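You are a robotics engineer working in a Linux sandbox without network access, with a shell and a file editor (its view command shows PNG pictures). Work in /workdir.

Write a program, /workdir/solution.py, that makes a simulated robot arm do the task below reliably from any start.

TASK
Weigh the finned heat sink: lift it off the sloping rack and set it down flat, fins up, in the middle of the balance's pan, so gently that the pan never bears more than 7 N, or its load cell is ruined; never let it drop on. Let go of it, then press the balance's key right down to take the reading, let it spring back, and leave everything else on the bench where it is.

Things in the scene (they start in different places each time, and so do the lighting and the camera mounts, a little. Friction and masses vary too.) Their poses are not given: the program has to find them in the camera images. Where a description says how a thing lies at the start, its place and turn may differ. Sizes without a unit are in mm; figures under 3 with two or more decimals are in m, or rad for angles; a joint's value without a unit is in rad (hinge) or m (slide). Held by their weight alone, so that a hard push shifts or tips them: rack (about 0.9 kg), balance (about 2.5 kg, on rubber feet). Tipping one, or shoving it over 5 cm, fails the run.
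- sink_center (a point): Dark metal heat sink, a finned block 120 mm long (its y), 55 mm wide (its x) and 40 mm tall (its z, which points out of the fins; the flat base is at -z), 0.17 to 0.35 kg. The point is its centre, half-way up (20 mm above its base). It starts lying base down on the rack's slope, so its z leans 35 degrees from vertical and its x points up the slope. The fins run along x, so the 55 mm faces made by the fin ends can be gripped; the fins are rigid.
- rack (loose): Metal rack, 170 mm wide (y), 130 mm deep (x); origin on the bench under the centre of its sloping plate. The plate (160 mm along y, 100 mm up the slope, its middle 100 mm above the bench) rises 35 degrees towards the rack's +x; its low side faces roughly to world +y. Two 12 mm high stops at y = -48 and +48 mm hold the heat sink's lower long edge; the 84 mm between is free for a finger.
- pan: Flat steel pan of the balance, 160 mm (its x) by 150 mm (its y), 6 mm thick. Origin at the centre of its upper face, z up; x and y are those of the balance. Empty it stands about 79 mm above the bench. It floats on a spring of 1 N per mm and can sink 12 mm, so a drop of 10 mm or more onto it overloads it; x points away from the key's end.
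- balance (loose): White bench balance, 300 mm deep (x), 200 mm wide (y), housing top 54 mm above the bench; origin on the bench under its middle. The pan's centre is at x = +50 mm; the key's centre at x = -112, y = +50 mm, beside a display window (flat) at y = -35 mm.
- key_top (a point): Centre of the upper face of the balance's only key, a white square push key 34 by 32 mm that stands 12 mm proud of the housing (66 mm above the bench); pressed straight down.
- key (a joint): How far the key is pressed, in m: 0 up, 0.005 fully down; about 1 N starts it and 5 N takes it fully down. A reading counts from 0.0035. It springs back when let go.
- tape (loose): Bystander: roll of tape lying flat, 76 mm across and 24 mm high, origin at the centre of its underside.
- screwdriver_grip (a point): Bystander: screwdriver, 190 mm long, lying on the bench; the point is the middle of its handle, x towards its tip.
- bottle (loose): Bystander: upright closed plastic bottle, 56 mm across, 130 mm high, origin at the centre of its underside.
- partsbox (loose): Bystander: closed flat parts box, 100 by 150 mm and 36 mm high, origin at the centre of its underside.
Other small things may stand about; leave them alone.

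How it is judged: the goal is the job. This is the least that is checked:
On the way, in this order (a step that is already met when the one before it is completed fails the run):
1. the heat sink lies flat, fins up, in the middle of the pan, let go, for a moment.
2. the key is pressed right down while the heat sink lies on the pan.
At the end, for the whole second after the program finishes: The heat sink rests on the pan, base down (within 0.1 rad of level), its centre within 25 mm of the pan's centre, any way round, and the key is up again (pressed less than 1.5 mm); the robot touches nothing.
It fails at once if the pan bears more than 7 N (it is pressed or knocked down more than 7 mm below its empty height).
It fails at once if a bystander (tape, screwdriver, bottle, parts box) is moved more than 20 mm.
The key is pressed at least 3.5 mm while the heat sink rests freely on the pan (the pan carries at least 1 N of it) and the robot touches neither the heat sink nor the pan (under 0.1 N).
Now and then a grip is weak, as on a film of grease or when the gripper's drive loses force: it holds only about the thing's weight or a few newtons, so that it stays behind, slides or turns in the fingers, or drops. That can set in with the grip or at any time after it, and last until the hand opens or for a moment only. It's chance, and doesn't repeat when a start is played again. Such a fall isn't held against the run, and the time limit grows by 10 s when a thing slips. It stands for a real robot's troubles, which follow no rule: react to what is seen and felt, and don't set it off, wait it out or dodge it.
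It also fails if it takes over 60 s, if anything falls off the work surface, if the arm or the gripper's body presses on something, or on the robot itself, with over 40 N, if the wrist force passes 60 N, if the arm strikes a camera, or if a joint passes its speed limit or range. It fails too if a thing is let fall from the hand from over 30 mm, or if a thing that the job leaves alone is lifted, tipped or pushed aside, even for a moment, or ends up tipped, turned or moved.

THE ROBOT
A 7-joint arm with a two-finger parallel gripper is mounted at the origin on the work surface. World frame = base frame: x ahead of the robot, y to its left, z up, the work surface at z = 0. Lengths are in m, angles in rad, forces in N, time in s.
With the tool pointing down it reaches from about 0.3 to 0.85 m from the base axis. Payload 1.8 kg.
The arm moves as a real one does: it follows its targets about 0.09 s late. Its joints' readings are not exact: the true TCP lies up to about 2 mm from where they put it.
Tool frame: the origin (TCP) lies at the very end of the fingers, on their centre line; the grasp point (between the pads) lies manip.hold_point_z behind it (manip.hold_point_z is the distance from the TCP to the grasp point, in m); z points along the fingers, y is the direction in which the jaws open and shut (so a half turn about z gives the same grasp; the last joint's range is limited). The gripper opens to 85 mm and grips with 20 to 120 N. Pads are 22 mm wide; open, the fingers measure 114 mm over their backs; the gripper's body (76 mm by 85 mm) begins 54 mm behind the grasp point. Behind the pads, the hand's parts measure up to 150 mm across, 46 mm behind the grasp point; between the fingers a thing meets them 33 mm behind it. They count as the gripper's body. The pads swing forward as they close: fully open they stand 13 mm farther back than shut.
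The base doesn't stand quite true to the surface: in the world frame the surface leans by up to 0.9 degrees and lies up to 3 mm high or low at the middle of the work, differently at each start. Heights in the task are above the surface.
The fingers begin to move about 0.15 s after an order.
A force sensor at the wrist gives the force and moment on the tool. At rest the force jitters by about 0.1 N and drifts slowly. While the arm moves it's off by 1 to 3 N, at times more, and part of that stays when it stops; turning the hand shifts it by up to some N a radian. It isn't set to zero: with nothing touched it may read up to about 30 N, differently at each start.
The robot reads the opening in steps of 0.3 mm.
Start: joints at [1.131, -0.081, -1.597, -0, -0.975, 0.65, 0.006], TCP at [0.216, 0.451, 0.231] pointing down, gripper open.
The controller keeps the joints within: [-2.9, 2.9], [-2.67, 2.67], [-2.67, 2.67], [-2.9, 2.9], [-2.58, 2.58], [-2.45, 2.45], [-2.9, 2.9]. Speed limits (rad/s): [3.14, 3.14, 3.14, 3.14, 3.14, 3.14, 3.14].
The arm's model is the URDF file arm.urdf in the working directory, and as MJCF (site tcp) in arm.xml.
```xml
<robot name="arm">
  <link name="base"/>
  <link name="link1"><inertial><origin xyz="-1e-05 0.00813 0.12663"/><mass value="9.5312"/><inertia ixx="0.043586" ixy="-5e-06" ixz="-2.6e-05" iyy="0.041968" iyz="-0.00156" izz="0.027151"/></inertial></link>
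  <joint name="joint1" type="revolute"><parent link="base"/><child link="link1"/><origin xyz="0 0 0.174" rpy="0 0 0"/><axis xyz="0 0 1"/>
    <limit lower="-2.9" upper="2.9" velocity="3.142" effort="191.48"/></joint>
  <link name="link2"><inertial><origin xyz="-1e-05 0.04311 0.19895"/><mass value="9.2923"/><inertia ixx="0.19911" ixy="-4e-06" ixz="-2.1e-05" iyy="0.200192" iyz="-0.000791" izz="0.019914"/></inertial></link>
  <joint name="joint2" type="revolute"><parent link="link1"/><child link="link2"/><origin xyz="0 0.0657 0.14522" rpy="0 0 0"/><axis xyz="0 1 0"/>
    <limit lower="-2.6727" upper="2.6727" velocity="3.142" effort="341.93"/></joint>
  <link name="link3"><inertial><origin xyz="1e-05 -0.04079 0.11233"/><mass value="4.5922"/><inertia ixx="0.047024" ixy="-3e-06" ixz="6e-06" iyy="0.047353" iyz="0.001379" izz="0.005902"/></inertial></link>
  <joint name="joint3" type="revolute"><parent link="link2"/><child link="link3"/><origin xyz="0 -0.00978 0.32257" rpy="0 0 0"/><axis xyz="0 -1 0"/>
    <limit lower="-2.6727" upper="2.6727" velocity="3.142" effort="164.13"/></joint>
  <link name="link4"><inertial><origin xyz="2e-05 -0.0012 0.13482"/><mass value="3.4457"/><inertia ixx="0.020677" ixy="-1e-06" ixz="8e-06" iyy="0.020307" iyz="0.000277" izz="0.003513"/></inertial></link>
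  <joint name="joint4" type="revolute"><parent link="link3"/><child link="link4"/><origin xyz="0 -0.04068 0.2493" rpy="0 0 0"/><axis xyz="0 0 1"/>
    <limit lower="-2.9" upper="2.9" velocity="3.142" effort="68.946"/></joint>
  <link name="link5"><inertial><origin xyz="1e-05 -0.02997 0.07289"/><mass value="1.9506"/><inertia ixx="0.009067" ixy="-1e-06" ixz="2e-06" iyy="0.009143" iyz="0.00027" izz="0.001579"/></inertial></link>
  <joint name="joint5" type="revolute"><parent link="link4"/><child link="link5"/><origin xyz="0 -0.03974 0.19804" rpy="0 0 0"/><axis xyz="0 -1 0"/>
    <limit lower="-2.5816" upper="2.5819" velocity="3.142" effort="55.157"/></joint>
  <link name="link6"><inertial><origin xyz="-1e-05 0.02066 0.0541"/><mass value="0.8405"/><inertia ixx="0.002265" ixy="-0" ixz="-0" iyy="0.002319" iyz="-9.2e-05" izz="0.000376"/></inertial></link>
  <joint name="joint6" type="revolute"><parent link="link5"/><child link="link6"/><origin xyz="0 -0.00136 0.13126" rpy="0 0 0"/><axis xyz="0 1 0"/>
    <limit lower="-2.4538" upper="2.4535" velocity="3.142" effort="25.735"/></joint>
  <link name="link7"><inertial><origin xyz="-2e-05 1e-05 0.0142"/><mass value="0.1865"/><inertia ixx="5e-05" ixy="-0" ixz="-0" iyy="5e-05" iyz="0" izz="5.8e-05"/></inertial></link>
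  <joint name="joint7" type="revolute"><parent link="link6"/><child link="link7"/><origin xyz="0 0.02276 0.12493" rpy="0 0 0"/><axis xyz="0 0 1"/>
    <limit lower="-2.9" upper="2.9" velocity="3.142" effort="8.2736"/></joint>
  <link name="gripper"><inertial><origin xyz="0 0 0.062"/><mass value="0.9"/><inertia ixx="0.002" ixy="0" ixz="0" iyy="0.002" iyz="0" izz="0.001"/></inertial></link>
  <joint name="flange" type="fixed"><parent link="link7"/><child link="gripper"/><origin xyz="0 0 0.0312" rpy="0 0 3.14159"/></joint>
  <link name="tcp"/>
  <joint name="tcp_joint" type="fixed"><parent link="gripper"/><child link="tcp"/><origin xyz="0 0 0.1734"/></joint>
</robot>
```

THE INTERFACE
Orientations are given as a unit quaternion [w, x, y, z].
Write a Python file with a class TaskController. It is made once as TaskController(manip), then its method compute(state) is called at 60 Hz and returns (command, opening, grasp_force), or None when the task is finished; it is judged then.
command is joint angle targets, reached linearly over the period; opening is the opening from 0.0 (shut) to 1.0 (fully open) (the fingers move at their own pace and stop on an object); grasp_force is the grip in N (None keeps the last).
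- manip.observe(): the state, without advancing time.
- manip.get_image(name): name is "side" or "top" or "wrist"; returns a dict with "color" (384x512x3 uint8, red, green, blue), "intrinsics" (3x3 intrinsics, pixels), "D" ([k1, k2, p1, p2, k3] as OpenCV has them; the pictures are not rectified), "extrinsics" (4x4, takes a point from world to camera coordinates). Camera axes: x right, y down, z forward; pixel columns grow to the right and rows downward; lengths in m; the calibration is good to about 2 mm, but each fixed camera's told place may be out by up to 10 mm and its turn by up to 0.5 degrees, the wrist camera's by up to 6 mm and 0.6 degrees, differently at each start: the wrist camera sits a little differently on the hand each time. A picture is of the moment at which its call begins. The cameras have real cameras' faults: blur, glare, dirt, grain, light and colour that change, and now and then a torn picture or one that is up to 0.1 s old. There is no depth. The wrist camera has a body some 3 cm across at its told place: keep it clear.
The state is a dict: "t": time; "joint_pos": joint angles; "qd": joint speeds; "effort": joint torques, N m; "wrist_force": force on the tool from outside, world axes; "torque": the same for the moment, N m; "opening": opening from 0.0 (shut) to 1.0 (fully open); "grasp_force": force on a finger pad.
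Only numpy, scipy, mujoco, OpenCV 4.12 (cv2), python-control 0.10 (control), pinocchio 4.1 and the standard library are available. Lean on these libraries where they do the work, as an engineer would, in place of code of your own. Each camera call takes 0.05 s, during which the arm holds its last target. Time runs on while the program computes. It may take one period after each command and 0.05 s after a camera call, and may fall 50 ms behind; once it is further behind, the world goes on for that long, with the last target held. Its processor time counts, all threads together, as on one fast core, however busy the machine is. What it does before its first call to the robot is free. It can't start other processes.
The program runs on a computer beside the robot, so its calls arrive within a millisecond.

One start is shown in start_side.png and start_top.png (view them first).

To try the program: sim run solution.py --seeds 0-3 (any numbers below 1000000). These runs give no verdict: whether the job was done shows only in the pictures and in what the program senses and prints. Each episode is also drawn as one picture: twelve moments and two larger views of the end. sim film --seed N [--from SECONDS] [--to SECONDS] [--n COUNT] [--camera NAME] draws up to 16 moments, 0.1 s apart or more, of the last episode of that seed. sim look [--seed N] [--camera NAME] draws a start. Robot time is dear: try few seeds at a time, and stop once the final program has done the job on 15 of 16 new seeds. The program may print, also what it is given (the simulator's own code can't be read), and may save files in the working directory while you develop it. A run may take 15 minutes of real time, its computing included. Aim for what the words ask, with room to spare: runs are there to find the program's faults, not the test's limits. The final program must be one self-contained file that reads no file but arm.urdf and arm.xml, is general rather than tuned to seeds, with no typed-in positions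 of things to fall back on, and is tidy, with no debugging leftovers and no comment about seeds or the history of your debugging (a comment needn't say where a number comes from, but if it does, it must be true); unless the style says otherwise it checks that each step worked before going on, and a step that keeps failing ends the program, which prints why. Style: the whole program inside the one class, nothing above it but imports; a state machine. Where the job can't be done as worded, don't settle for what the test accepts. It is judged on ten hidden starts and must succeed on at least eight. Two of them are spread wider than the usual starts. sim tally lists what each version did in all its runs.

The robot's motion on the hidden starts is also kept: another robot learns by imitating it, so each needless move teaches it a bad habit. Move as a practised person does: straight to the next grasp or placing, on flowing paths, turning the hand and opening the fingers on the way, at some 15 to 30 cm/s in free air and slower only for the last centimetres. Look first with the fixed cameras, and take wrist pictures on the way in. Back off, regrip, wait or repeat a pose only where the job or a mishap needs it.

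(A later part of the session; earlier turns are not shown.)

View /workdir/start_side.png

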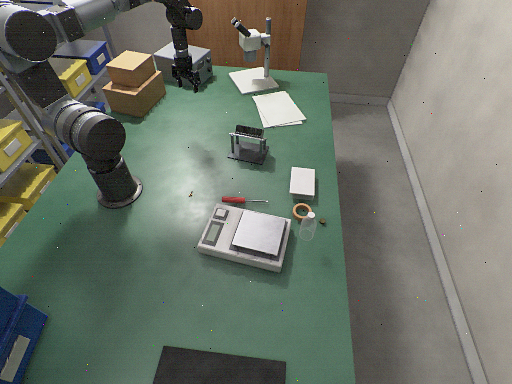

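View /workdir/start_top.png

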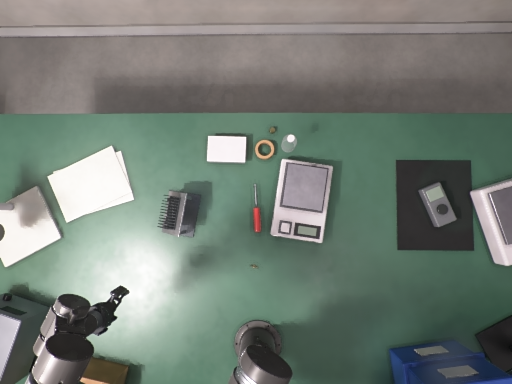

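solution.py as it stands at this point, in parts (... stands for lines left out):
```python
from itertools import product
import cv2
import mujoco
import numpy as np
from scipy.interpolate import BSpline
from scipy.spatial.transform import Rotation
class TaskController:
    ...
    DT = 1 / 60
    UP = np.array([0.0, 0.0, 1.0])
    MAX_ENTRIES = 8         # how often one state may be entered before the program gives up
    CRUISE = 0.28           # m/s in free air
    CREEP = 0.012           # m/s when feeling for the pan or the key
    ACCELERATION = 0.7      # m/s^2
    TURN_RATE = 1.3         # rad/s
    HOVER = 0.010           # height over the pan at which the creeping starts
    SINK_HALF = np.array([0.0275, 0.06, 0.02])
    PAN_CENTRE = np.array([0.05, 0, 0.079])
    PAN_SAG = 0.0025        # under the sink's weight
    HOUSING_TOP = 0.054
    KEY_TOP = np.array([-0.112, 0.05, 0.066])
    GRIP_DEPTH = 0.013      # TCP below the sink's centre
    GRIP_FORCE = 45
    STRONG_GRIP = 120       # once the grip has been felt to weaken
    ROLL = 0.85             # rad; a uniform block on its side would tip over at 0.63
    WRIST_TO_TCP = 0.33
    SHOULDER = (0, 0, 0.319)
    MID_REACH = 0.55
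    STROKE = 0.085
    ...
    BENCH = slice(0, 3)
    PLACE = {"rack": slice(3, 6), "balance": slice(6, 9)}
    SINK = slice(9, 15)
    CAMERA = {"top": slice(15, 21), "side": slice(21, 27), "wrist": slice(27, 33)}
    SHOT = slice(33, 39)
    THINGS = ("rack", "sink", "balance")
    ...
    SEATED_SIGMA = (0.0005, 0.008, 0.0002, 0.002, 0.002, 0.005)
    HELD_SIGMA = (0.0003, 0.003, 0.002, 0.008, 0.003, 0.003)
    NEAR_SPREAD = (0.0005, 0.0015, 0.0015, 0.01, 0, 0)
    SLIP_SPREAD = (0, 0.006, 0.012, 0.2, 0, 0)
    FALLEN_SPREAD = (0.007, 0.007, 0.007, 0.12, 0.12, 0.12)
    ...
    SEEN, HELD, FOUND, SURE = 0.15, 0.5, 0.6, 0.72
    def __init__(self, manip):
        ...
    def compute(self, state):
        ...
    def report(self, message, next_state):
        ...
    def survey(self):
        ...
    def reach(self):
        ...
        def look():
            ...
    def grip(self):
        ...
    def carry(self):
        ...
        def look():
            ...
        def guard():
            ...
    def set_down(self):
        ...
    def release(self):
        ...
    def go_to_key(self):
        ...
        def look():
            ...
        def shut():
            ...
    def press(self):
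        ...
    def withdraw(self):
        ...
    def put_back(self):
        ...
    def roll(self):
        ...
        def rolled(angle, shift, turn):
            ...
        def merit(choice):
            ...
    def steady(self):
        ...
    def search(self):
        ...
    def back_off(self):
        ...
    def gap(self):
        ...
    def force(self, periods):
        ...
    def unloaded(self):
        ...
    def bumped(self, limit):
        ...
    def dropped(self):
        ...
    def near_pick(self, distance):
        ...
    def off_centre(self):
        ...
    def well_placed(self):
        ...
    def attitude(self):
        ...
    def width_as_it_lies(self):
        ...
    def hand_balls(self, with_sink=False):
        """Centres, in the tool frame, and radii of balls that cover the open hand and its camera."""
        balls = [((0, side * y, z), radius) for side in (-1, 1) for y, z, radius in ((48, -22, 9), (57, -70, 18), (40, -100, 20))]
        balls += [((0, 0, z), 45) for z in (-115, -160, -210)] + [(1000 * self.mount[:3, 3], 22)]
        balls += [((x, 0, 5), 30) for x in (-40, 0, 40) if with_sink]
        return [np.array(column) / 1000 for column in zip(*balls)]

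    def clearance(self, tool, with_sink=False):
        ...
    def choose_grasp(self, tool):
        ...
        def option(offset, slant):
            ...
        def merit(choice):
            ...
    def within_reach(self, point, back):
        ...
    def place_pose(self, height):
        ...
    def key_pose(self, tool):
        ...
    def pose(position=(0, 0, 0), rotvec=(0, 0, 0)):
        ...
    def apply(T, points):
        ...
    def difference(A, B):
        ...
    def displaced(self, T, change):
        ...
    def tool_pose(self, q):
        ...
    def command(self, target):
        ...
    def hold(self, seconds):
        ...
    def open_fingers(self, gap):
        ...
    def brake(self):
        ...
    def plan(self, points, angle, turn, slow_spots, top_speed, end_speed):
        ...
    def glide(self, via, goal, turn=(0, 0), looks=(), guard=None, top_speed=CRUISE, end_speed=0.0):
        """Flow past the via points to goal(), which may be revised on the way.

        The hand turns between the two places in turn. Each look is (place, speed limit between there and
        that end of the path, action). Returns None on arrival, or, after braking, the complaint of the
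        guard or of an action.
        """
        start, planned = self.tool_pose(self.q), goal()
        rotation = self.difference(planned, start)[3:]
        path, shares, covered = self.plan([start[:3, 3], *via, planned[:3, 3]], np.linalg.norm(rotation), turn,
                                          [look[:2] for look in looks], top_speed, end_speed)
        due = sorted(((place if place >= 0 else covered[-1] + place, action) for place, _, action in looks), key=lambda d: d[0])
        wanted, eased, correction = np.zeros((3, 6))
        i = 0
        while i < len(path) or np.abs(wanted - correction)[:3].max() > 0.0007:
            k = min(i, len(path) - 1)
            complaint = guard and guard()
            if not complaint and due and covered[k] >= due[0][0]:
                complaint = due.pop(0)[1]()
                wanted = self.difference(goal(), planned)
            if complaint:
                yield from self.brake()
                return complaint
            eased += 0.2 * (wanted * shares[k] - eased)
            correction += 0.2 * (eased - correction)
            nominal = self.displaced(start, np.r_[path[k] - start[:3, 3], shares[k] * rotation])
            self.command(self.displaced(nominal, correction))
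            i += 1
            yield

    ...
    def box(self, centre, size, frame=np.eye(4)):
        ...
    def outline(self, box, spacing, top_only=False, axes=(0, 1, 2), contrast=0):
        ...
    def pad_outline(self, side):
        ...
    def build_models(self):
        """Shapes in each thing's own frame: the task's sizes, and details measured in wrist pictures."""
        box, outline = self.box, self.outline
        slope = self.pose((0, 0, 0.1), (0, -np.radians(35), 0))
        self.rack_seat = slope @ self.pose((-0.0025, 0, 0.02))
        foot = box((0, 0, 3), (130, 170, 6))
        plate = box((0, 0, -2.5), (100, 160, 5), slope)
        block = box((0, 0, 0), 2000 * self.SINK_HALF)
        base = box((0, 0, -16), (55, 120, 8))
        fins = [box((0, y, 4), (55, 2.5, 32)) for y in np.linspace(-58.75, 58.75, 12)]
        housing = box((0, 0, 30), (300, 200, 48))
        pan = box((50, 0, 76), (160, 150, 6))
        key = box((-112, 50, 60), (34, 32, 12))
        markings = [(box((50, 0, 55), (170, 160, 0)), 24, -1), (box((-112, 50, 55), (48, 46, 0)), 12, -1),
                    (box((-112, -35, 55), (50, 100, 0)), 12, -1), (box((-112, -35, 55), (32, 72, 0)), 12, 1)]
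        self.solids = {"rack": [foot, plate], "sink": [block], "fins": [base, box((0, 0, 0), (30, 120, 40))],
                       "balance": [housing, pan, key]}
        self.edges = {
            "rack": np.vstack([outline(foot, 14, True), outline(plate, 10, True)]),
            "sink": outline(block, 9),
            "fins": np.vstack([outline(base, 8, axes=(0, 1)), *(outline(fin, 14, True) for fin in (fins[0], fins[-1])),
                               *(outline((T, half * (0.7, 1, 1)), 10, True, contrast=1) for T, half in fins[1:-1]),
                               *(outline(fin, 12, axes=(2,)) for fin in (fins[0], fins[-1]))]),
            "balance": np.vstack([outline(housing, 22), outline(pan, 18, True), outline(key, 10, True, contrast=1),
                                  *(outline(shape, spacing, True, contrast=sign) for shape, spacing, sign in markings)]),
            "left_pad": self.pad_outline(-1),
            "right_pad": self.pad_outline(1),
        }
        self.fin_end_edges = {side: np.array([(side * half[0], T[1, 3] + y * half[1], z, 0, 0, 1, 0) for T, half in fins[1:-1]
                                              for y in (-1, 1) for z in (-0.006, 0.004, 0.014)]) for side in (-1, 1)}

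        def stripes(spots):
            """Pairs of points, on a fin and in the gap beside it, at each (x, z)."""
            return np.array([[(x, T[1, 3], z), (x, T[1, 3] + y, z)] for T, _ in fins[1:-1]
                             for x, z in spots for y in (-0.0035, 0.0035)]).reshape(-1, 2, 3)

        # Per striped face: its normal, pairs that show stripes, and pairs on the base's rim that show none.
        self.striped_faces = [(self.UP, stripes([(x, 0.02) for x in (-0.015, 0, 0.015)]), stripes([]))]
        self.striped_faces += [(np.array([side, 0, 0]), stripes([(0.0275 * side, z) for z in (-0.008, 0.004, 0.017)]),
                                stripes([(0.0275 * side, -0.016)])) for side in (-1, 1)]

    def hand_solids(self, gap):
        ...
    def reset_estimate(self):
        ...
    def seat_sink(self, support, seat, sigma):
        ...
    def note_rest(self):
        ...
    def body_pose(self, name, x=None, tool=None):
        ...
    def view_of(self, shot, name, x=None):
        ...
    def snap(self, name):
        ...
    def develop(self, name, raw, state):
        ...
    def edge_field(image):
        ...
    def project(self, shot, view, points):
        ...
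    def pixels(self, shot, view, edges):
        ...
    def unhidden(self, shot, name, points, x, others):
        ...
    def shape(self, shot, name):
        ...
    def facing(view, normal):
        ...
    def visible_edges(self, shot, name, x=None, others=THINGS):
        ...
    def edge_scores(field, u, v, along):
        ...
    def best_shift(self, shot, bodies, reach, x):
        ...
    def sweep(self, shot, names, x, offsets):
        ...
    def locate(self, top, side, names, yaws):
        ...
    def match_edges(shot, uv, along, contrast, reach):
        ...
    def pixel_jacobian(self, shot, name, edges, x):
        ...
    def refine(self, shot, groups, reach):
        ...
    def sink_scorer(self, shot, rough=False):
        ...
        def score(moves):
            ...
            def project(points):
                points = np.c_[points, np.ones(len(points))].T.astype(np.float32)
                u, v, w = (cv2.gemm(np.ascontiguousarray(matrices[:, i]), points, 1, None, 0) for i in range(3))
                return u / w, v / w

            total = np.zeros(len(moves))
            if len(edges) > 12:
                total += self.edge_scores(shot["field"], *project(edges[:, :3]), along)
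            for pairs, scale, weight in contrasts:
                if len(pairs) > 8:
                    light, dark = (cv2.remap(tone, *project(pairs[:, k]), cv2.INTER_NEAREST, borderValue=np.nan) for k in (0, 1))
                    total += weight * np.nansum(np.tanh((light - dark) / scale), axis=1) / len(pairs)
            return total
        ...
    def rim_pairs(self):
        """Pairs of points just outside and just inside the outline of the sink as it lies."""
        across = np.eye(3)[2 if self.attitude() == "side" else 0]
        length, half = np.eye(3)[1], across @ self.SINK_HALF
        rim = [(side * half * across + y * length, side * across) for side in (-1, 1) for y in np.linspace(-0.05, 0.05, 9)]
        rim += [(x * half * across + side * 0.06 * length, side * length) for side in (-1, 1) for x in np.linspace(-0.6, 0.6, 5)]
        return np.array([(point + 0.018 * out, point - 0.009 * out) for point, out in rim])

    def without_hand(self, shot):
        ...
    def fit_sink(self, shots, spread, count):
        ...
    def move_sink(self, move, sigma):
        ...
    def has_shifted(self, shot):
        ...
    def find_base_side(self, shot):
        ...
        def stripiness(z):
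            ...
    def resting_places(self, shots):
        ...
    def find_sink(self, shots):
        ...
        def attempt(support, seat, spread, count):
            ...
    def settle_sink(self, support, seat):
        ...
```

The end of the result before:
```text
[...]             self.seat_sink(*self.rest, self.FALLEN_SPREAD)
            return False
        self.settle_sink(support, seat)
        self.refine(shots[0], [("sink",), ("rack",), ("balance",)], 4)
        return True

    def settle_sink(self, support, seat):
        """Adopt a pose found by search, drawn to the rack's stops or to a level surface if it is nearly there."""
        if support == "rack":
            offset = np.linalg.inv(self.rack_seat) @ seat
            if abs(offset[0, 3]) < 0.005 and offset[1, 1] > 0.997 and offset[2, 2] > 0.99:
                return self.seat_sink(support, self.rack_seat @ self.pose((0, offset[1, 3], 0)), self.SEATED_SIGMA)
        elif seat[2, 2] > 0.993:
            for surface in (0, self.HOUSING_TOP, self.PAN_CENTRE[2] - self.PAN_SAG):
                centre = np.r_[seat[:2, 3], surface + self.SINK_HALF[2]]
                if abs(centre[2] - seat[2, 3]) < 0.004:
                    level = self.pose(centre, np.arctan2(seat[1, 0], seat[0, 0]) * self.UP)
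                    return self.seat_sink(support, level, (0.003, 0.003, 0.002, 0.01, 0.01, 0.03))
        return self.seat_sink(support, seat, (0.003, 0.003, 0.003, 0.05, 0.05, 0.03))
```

```bash
cd /workdir && awk 'length>125{print FILENAME": "FNR": "length}' solution.py; sim tally | tail -30
```

```text
solution.py: 438: 130
solution.py: 603: 128
solution.py: 682: 126
solution.py: 988: 129
solution.py: 998: 129
version 1, dev/grab.py: 4 runs, on seeds 0-3; peak wrist force 1 N, highest fall 0 mm, largest shift of a thing to be left alone 0 mm
version 2, dev/grab.py: 16 runs, on seeds 4-19; peak wrist force 1 N, highest fall 0 mm, largest shift of a thing to be left alone 0 mm
version 3, dev/explore.py: 1 runs, on seeds 1; peak wrist force 4 N, highest fall 0 mm, largest shift of a thing to be left alone 0 mm
version 4, dev/logged.py: 3 runs, on seeds 0-2; peak wrist force 12 N, highest fall 0 mm, largest shift of a thing to be left alone 0 mm
version 5, dev/logged.py: 8 runs, on seeds 3-10; peak wrist force 14 N, highest fall 0 mm, largest shift of a thing to be left alone 0 mm
version 6, dev/logged.py: 4 runs, on seeds 11-14; peak wrist force 29 N, highest fall 97 mm, largest shift of a thing to be left alone 187 mm
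version 7, dev/logged.py: 4 runs, on seeds 12-15; peak wrist force 13 N, highest fall 4 mm, largest shift of a thing to be left alone 0 mm
version 8, dev/logged.py: 4 runs, on seeds 14-17; peak wrist force 12 N, highest fall 98 mm, largest shift of a thing to be left alone 316 mm
version 9, dev/logged.py: 4 runs, on seeds 14-17; peak wrist force 13 N, highest fall 148 mm, largest shift of a thing to be left alone 68 mm
version 10, dev/logged.py: 3 runs, on seeds 14-15,17; peak wrist force 13 N, highest fall 107 mm, largest shift of a thing to be left alone 292 mm
version 11, dev/logged.py: 3 runs, on seeds 14,18-19; peak wrist force 13 N, highest fall 101 mm, largest shift of a thing to be left alone 39 mm
The program as it stands hasn't run.
```

```bash
cd /workdir && python - <<'E'
s=open('solution.py').read()
def r(a,b):
    global s
    assert s.count(a)==1,a
    s=s.replace(a,b)
r("""        balls = [((0, side * y, z), radius) for side in (-1, 1) for y, z, radius in ((48, -22, 9), (57, -70, 18), (40, -100, 20))]
""","""        finger = (48, -22, 9), (57, -70, 18), (40, -100, 20)
        balls = [((0, side * y, z), radius) for side in (-1, 1) for y, z, radius in finger]
""")
r("""        due = sorted(((place if place >= 0 else covered[-1] + place, action) for place, _, action in looks), key=lambda d: d[0])
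""","""        due = [(place if place >= 0 else covered[-1] + place, action) for place, _, action in looks]
        due.sort(key=lambda entry: entry[0])
""")
r("""        self.fin_end_edges = {side: np.array([(side * half[0], T[1, 3] + y * half[1], z, 0, 0, 1, 0) for T, half in fins[1:-1]
                                              for y in (-1, 1) for z in (-0.006, 0.004, 0.014)]) for side in (-1, 1)}
""","""        self.fin_end_edges = {
            side: np.array([(side * half[0], T[1, 3] + y * half[1], z, 0, 0, 1, 0)
                            for T, half in fins[1:-1] for y in (-1, 1) for z in (-0.006, 0.004, 0.014)])
            for side in (-1, 1)}
""")
r("""                    light, dark = (cv2.remap(tone, *project(pairs[:, k]), cv2.INTER_NEAREST, borderValue=np.nan) for k in (0, 1))
""","""                    light, dark = (cv2.remap(tone, *project(pairs[:, k]), cv2.INTER_NEAREST, borderValue=np.nan)
                                   for k in (0, 1))
""")
r("""        rim += [(x * half * across + side * 0.06 * length, side * length) for side in (-1, 1) for x in np.linspace(-0.6, 0.6, 5)]
""","""        rim += [(x * half * across + side * 0.06 * length, side * length)
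                for side in (-1, 1) for x in np.linspace(-0.6, 0.6, 5)]
""")
open('solution.py','w').write(s)
E
python -m py_compile solution.py && sed -n 780,885p solution.py; sim run solution.py --seeds 100-103
```

```text
    def edge_field(image):
        """Per pixel, the edge direction as a doubled angle, weighted by strength against the local contrast."""
        gx, gy = cv2.Sobel(image, -1, 1, 0, scale=1 / 8), cv2.Sobel(image, -1, 0, 1, scale=1 / 8)
        xx, yy, xy = (cv2.transform(a, np.full((1, 3), 1 / 3)) for a in (gx * gx, gy * gy, gx * gy))
        energy = xx + yy
        scale = 1 / (energy + cv2.blur(energy, (15, 15)) + 4 * np.median(energy[::8, ::8]) + 0.5)
        return cv2.GaussianBlur(cv2.merge([(xx - yy) * scale, 2 * xy * scale]), (5, 5), 0.8)

    def project(self, shot, view, points):
        points = self.apply(view, points) @ shot["K"].T
        return points[:, :2] / np.maximum(points[:, 2:], 0.02)

    def pixels(self, shot, view, edges):
        """Where edge samples fall in the picture, and their directions there."""
        uv = self.project(shot, view, edges[:, :3])
        along = self.project(shot, view, edges[:, :3] + 0.001 * edges[:, 3:6]) - uv
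        return uv, along / (np.linalg.norm(along, axis=1, keepdims=True) + 1e-9)

    def unhidden(self, shot, name, points, x, others):
        """Which of a body's points are inside the picture and not behind the other bodies or the hand."""
        view = self.view_of(shot, name, x)
        uv, points = self.project(shot, view, points), self.apply(view, points)
        seen = (points[:, 2] > 0.03) & (uv > 6).all(1) & (uv < np.array(shot["tone"].shape[::-1]) - 6).all(1)
        for other in (*others, "hand"):
            view = self.view_of(shot, other, x)
            solids = shot["hand"] if other == "hand" else self.solids[self.shape(shot, name) if other == name else other]
            for T, half in solids:
                T, half = view @ T, half[:, None] - 0.0004
                eye, rays = -T[:3, :3].T @ T[:3, 3:], T[:3, :3].T @ points.T + 1e-12
                a, b = (-half - eye) / rays, (half - eye) / rays
                enter, leave = np.minimum(a, b).max(0), np.maximum(a, b).min(0)
                seen &= (enter >= leave) | (enter >= 1) | (leave <= 0)
        return seen

    def shape(self, shot, name):
        """The model to use for a body: only the wrist camera resolves the sink's fins."""
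        return "fins" if name == "sink" and shot["name"] == "wrist" and self.attitude() != "fins" else name

    @staticmethod
    def facing(view, normal):
        """The cosine between a body's normal and its line of sight to the camera."""
        return -view[:3, 3] @ view[:3, :3] @ normal / np.linalg.norm(view[:3, 3])

    def visible_edges(self, shot, name, x=None, others=THINGS):
        edges = self.edges[self.shape(shot, name)]
        if self.shape(shot, name) == "fins":
            sideways = self.facing(self.view_of(shot, name, x), (1, 0, 0))
            if abs(sideways) > 0.4:
                edges = np.vstack([edges, self.fin_end_edges[np.sign(sideways)]])
        return edges[self.unhidden(shot, name, edges[:, :3], x, others)] if name in self.solids else edges

    @staticmethod
    def edge_scores(field, u, v, along):
        """For each row of pixel positions, how well the picture's edges there run in the given directions."""
        samples = cv2.remap(field, u.astype(np.float32, copy=False), v.astype(np.float32, copy=False), cv2.INTER_NEAREST)
        wanted = np.c_[along[:, 1] ** 2 - along[:, 0] ** 2, -2 * along[:, 0] * along[:, 1]].astype(np.float32)
        return np.einsum("ij,j->i", samples.reshape(len(u), -1), wanted.ravel()) / len(along)

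    def best_shift(self, shot, bodies, reach, x):
        """The shift in pixels that best lays the bodies' edge samples on the picture, and its score."""
        uv, along = map(np.vstack, zip(*(self.pixels(shot, self.view_of(shot, name, x), e) for name, e in bodies.items())))
        if len(uv) < 12:
            return np.zeros(2), 0.0
        steps = np.arange(-reach, reach + 1, 1 if reach <= 10 else 2, dtype=np.float32)
        shifts, uv = np.stack(np.meshgrid(steps, steps), -1).reshape(-1, 2), uv.astype(np.float32)
        scores = self.edge_scores(shot["field"], uv[:, 0] + shifts[:, :1], uv[:, 1] + shifts[:, 1:], along)
        best = np.argmax(scores * (1 - 0.1 * (shifts ** 2).sum(1) / reach ** 2))
        return shifts[best], scores[best]

    def sweep(self, shot, names, x, offsets):
        """The edge score of the bodies for each offset by which they might be moved over the bench."""
        points, along = [], []
        for name in names:
            view, edges = self.view_of(shot, name, x), self.visible_edges(shot, name, x, names)
            edges = edges[::max(1, len(edges) * len(names) // 70)]
            points.append(self.apply(view, edges[:, :3]))
            along.append(self.pixels(shot, view, edges)[1])
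        u, v, w = (shot["K"] @ np.vstack(points).T).astype(np.float32)
        du, dv, dw = (shot["K"] @ self.view_of(shot, "bench")[:3, :2] @ offsets.T).astype(np.float32)[..., None]
        depth = w + dw
        return self.edge_scores(shot["field"], (u + du) / depth, (v + dv) / depth, np.vstack(along))

    def locate(self, top, side, names, yaws):
        """Search the arm's reach for a thing in the top view, and let the side view help choose; returns the score."""
        place = self.PLACE[names[0]]
        trials = np.tile(self.x, (len(yaws), 1))
        trials[:, place] = [(self.MID_REACH, 0, yaw) for yaw in yaws]
        spots = np.mgrid[0.28:0.82:0.009, -0.54:0.54:0.009].reshape(2, -1).T
        spots = spots[np.linalg.norm(spots, axis=1) < 0.85]
        if "rack" in names:
            spots = spots[np.linalg.norm(spots - self.x[self.PLACE["balance"]][:2], axis=1) > 0.15]
        table = np.array([self.sweep(top, names, x, spots - x[place][:2]) for x in trials])
        ranked = []
        for _ in range(6):
            i, j = np.unravel_index(np.argmax(table), table.shape)
            table[max(0, i - 1):i + 2, np.linalg.norm(spots - spots[j], axis=1) < 0.02] = -1
            x = trials[i].copy()
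            x[place][:2] = spots[j]
            seen = [{name: self.visible_edges(shot, name, x, names) for name in names} for shot in (top, side)]
            for turn in (-0.05, 0, 0.05):
                x[place][2] = yaws[i] + turn
                score = (self.best_shift(top, seen[0], 2, x)[1] + self.best_shift(side, seen[1], 7, x)[1]) / 2
                ranked.append((score, x.copy()))
        score, self.x = max(ranked, key=lambda entry: entry[0])
        return score

seed 100: ran (15.98 s, 0.32 s of it while the program computed)
  peaks (forces smoothed over 0.04 s; joint_speed as a share of its limit): {'wrist_N': 12.81, 'joint_speed': 0.38}
  printed:
    10.4 s: the pan bears 2.5 N -> release
    13.8 s: the key gave way and stopped under 13 N -> withdraw
    14.7 s: the reading is taken, with the heat sink 6 mm off centre -> done
seed 101: ran (13.81 s, 0.26 s of it while the program computed)
  peaks (forces smoothed over 0.04 s; joint_speed as a share of its limit): {'wrist_N': 12.87, 'joint_speed': 0.42}
  printed:
    8.1 s: the pan bears 2.1 N -> release
    11.7 s: the key gave way and stopped under 13 N -> withdraw
    12.5 s: the reading is taken, with the heat sink 2 mm off centre -> done
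seed 102: ran (14.41 s, 0.28 s of it while the program computed)
  peaks (forces smoothed over 0.04 s; joint_speed as a share of its limit): {'wrist_N': 12.65, 'joint_speed': 0.39}
  printed:
    8.8 s: the pan bears 2.3 N -> release
    12.3 s: the key gave way and stopped under 12 N -> withdraw
    13.1 s: the reading is taken, with the heat sink 3 mm off centre -> done
seed 103: ran (14.47 s, 0.24 s of it while the program computed)
  peaks (forces smoothed over 0.04 s; joint_speed as a share of its limit): {'wrist_N': 13.21, 'joint_speed': 0.36}
  printed:
    8.6 s: the pan bears 2.2 N -> release
    12.3 s: the key gave way and stopped under 14 N -> withdraw
    13.2 s: the reading is taken, with the heat sink 2 mm off centre -> done
seed 100 drawn, picture: /workdir/pics/film_58_100.png
seed 101 drawn, picture: /workdir/pics/film_58_101.png
seed 102 drawn, picture: /workdir/pics/film_58_102.png
seed 103 drawn, picture: /workdir/pics/film_58_103.png
4 run
```

View /workdir/pics/film_58_100.png

View /workdir/pics/film_58_101.png

View /workdir/pics/film_58_102.png

View /workdir/pics/film_58_103.png

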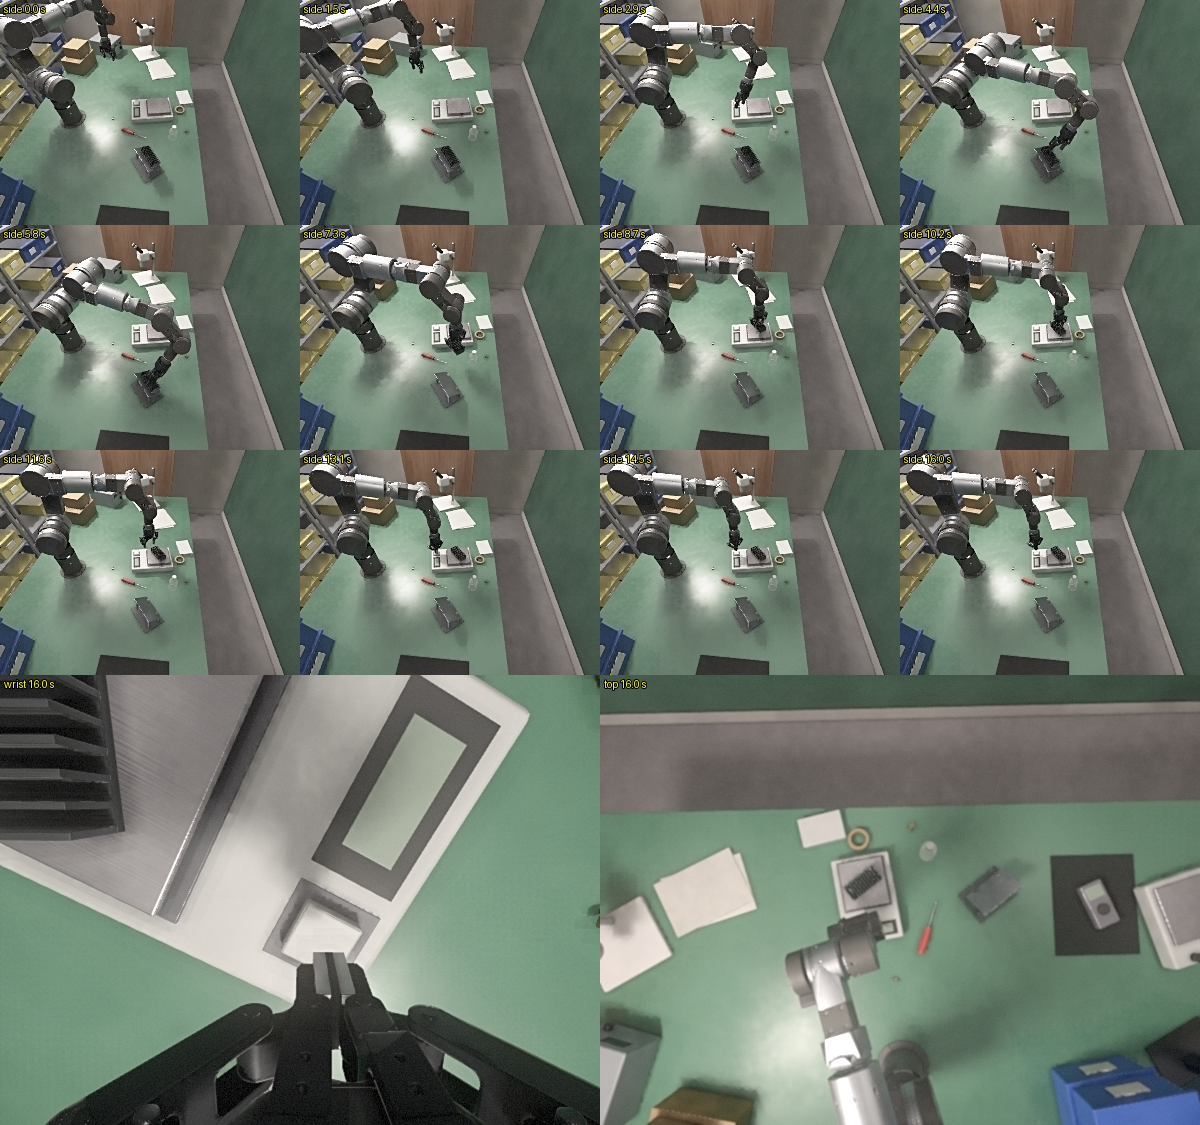

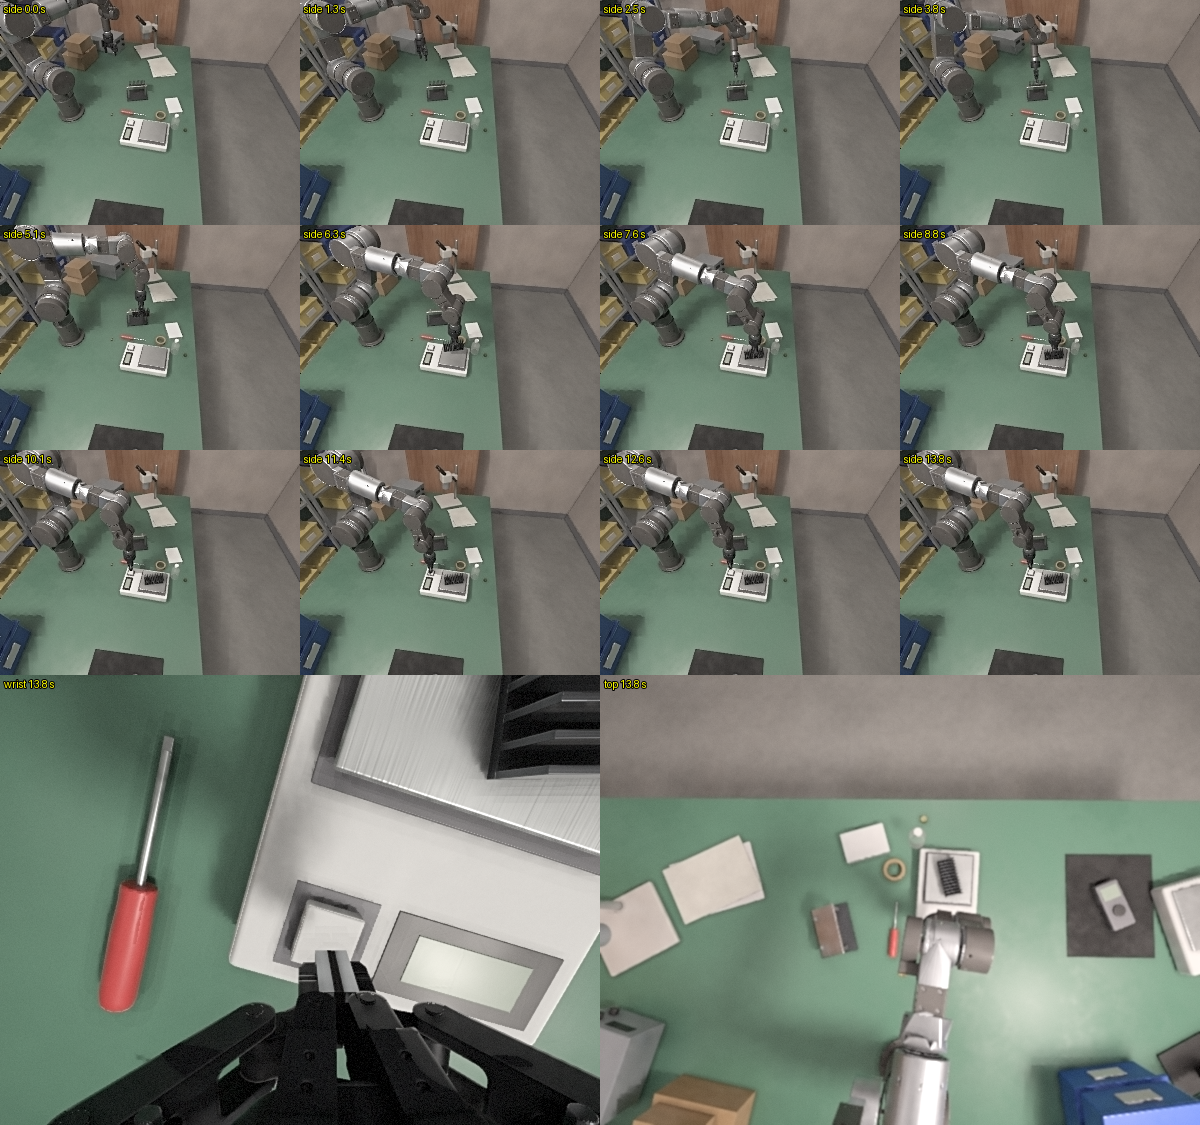

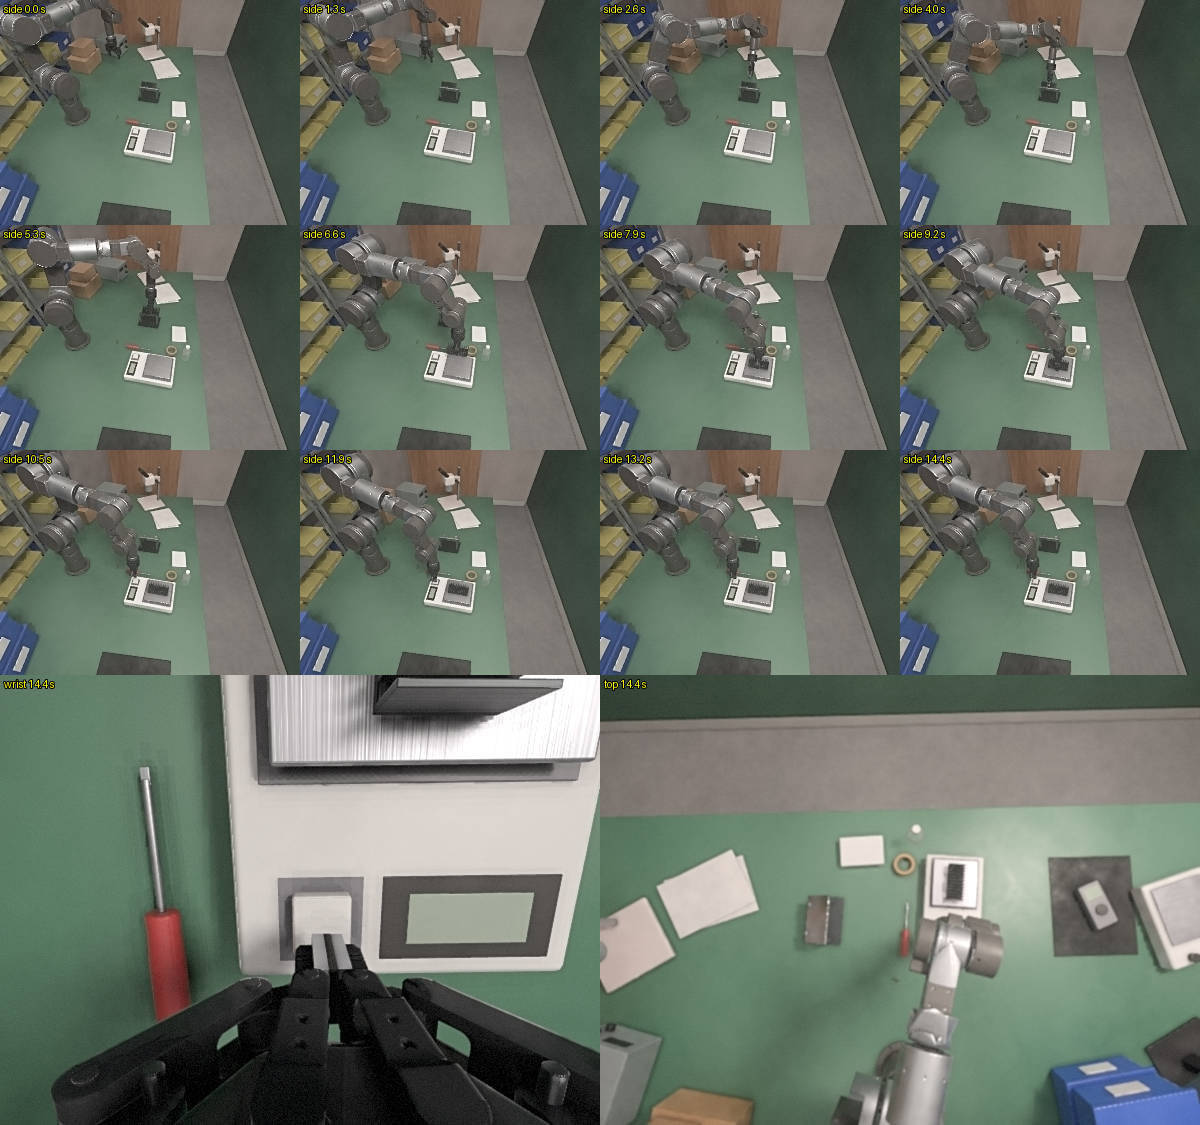

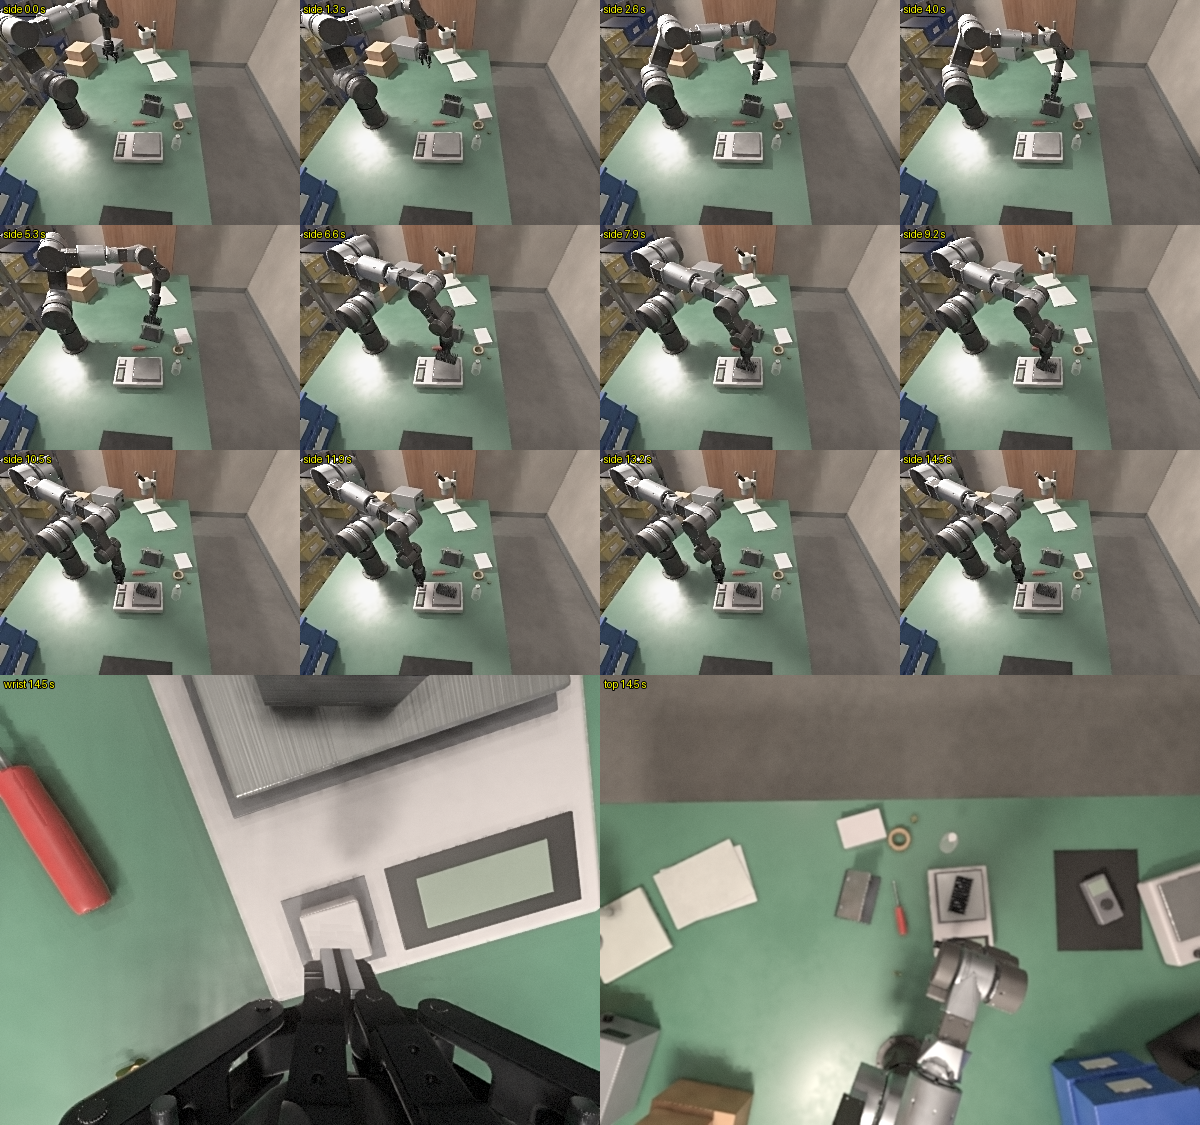

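```bash
cd /workdir && sim run solution.py --seeds 104-107
```

```text
seed 104: ran (16.17 s, 0.31 s of it while the program computed)
  peaks (forces smoothed over 0.04 s; joint_speed as a share of its limit): {'wrist_N': 12.24, 'joint_speed': 0.41}
  printed:
    5.1 s: the grip is weak -> put_back
    10.6 s: the pan bears 1.9 N -> release
    14.0 s: the key gave way and stopped under 12 N -> withdraw
    14.9 s: the reading is taken, with the heat sink 5 mm off centre -> done
seed 105: ran (14.73 s, 0.32 s of it while the program computed)
  peaks (forces smoothed over 0.04 s; joint_speed as a share of its limit): {'wrist_N': 12.15, 'joint_speed': 0.37}
  printed:
    9.3 s: the pan bears 2.3 N -> release
    12.6 s: the key gave way and stopped under 12 N -> withdraw
    13.4 s: the reading is taken, with the heat sink 4 mm off centre -> done
seed 106: ran (14.47 s, 0.32 s of it while the program computed)
  peaks (forces smoothed over 0.04 s; joint_speed as a share of its limit): {'wrist_N': 13.78, 'joint_speed': 0.52}
  printed:
    8.9 s: the pan bears 2.2 N -> release
    12.3 s: the key gave way and stopped under 14 N -> withdraw
    13.2 s: the reading is taken, with the heat sink 5 mm off centre -> done
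seed 107: ran (15.05 s, 0.3 s of it while the program computed)
  peaks (forces smoothed over 0.04 s; joint_speed as a share of its limit): {'wrist_N': 12.11, 'joint_speed': 0.4}
  printed:
    9.6 s: the pan bears 1.8 N -> release
    12.9 s: the key gave way and stopped under 12 N -> withdraw
    13.8 s: the reading is taken, with the heat sink 3 mm off centre -> done
seed 104 drawn, picture: /workdir/pics/film_62_104.png
seed 105 drawn, picture: /workdir/pics/film_62_105.png
seed 106 drawn, picture: /workdir/pics/film_62_106.png
seed 107 drawn, picture: /workdir/pics/film_62_107.png
4 run
```

View /workdir/pics/film_62_104.png

```bash
cd /workdir && cat > dev/ends.py <<'E'
import sys,cv2,numpy as np
ims=[cv2.imread(p) for p in sys.argv[1:]]
cv2.imwrite('pics/a.png',np.vstack([np.hstack([np.vstack([i[:225,:300],i[450:675,900:]]),i[675:]]) for i in ims]))
E
python dev/ends.py pics/film_62_10[567].png
```

View /workdir/pics/a.png

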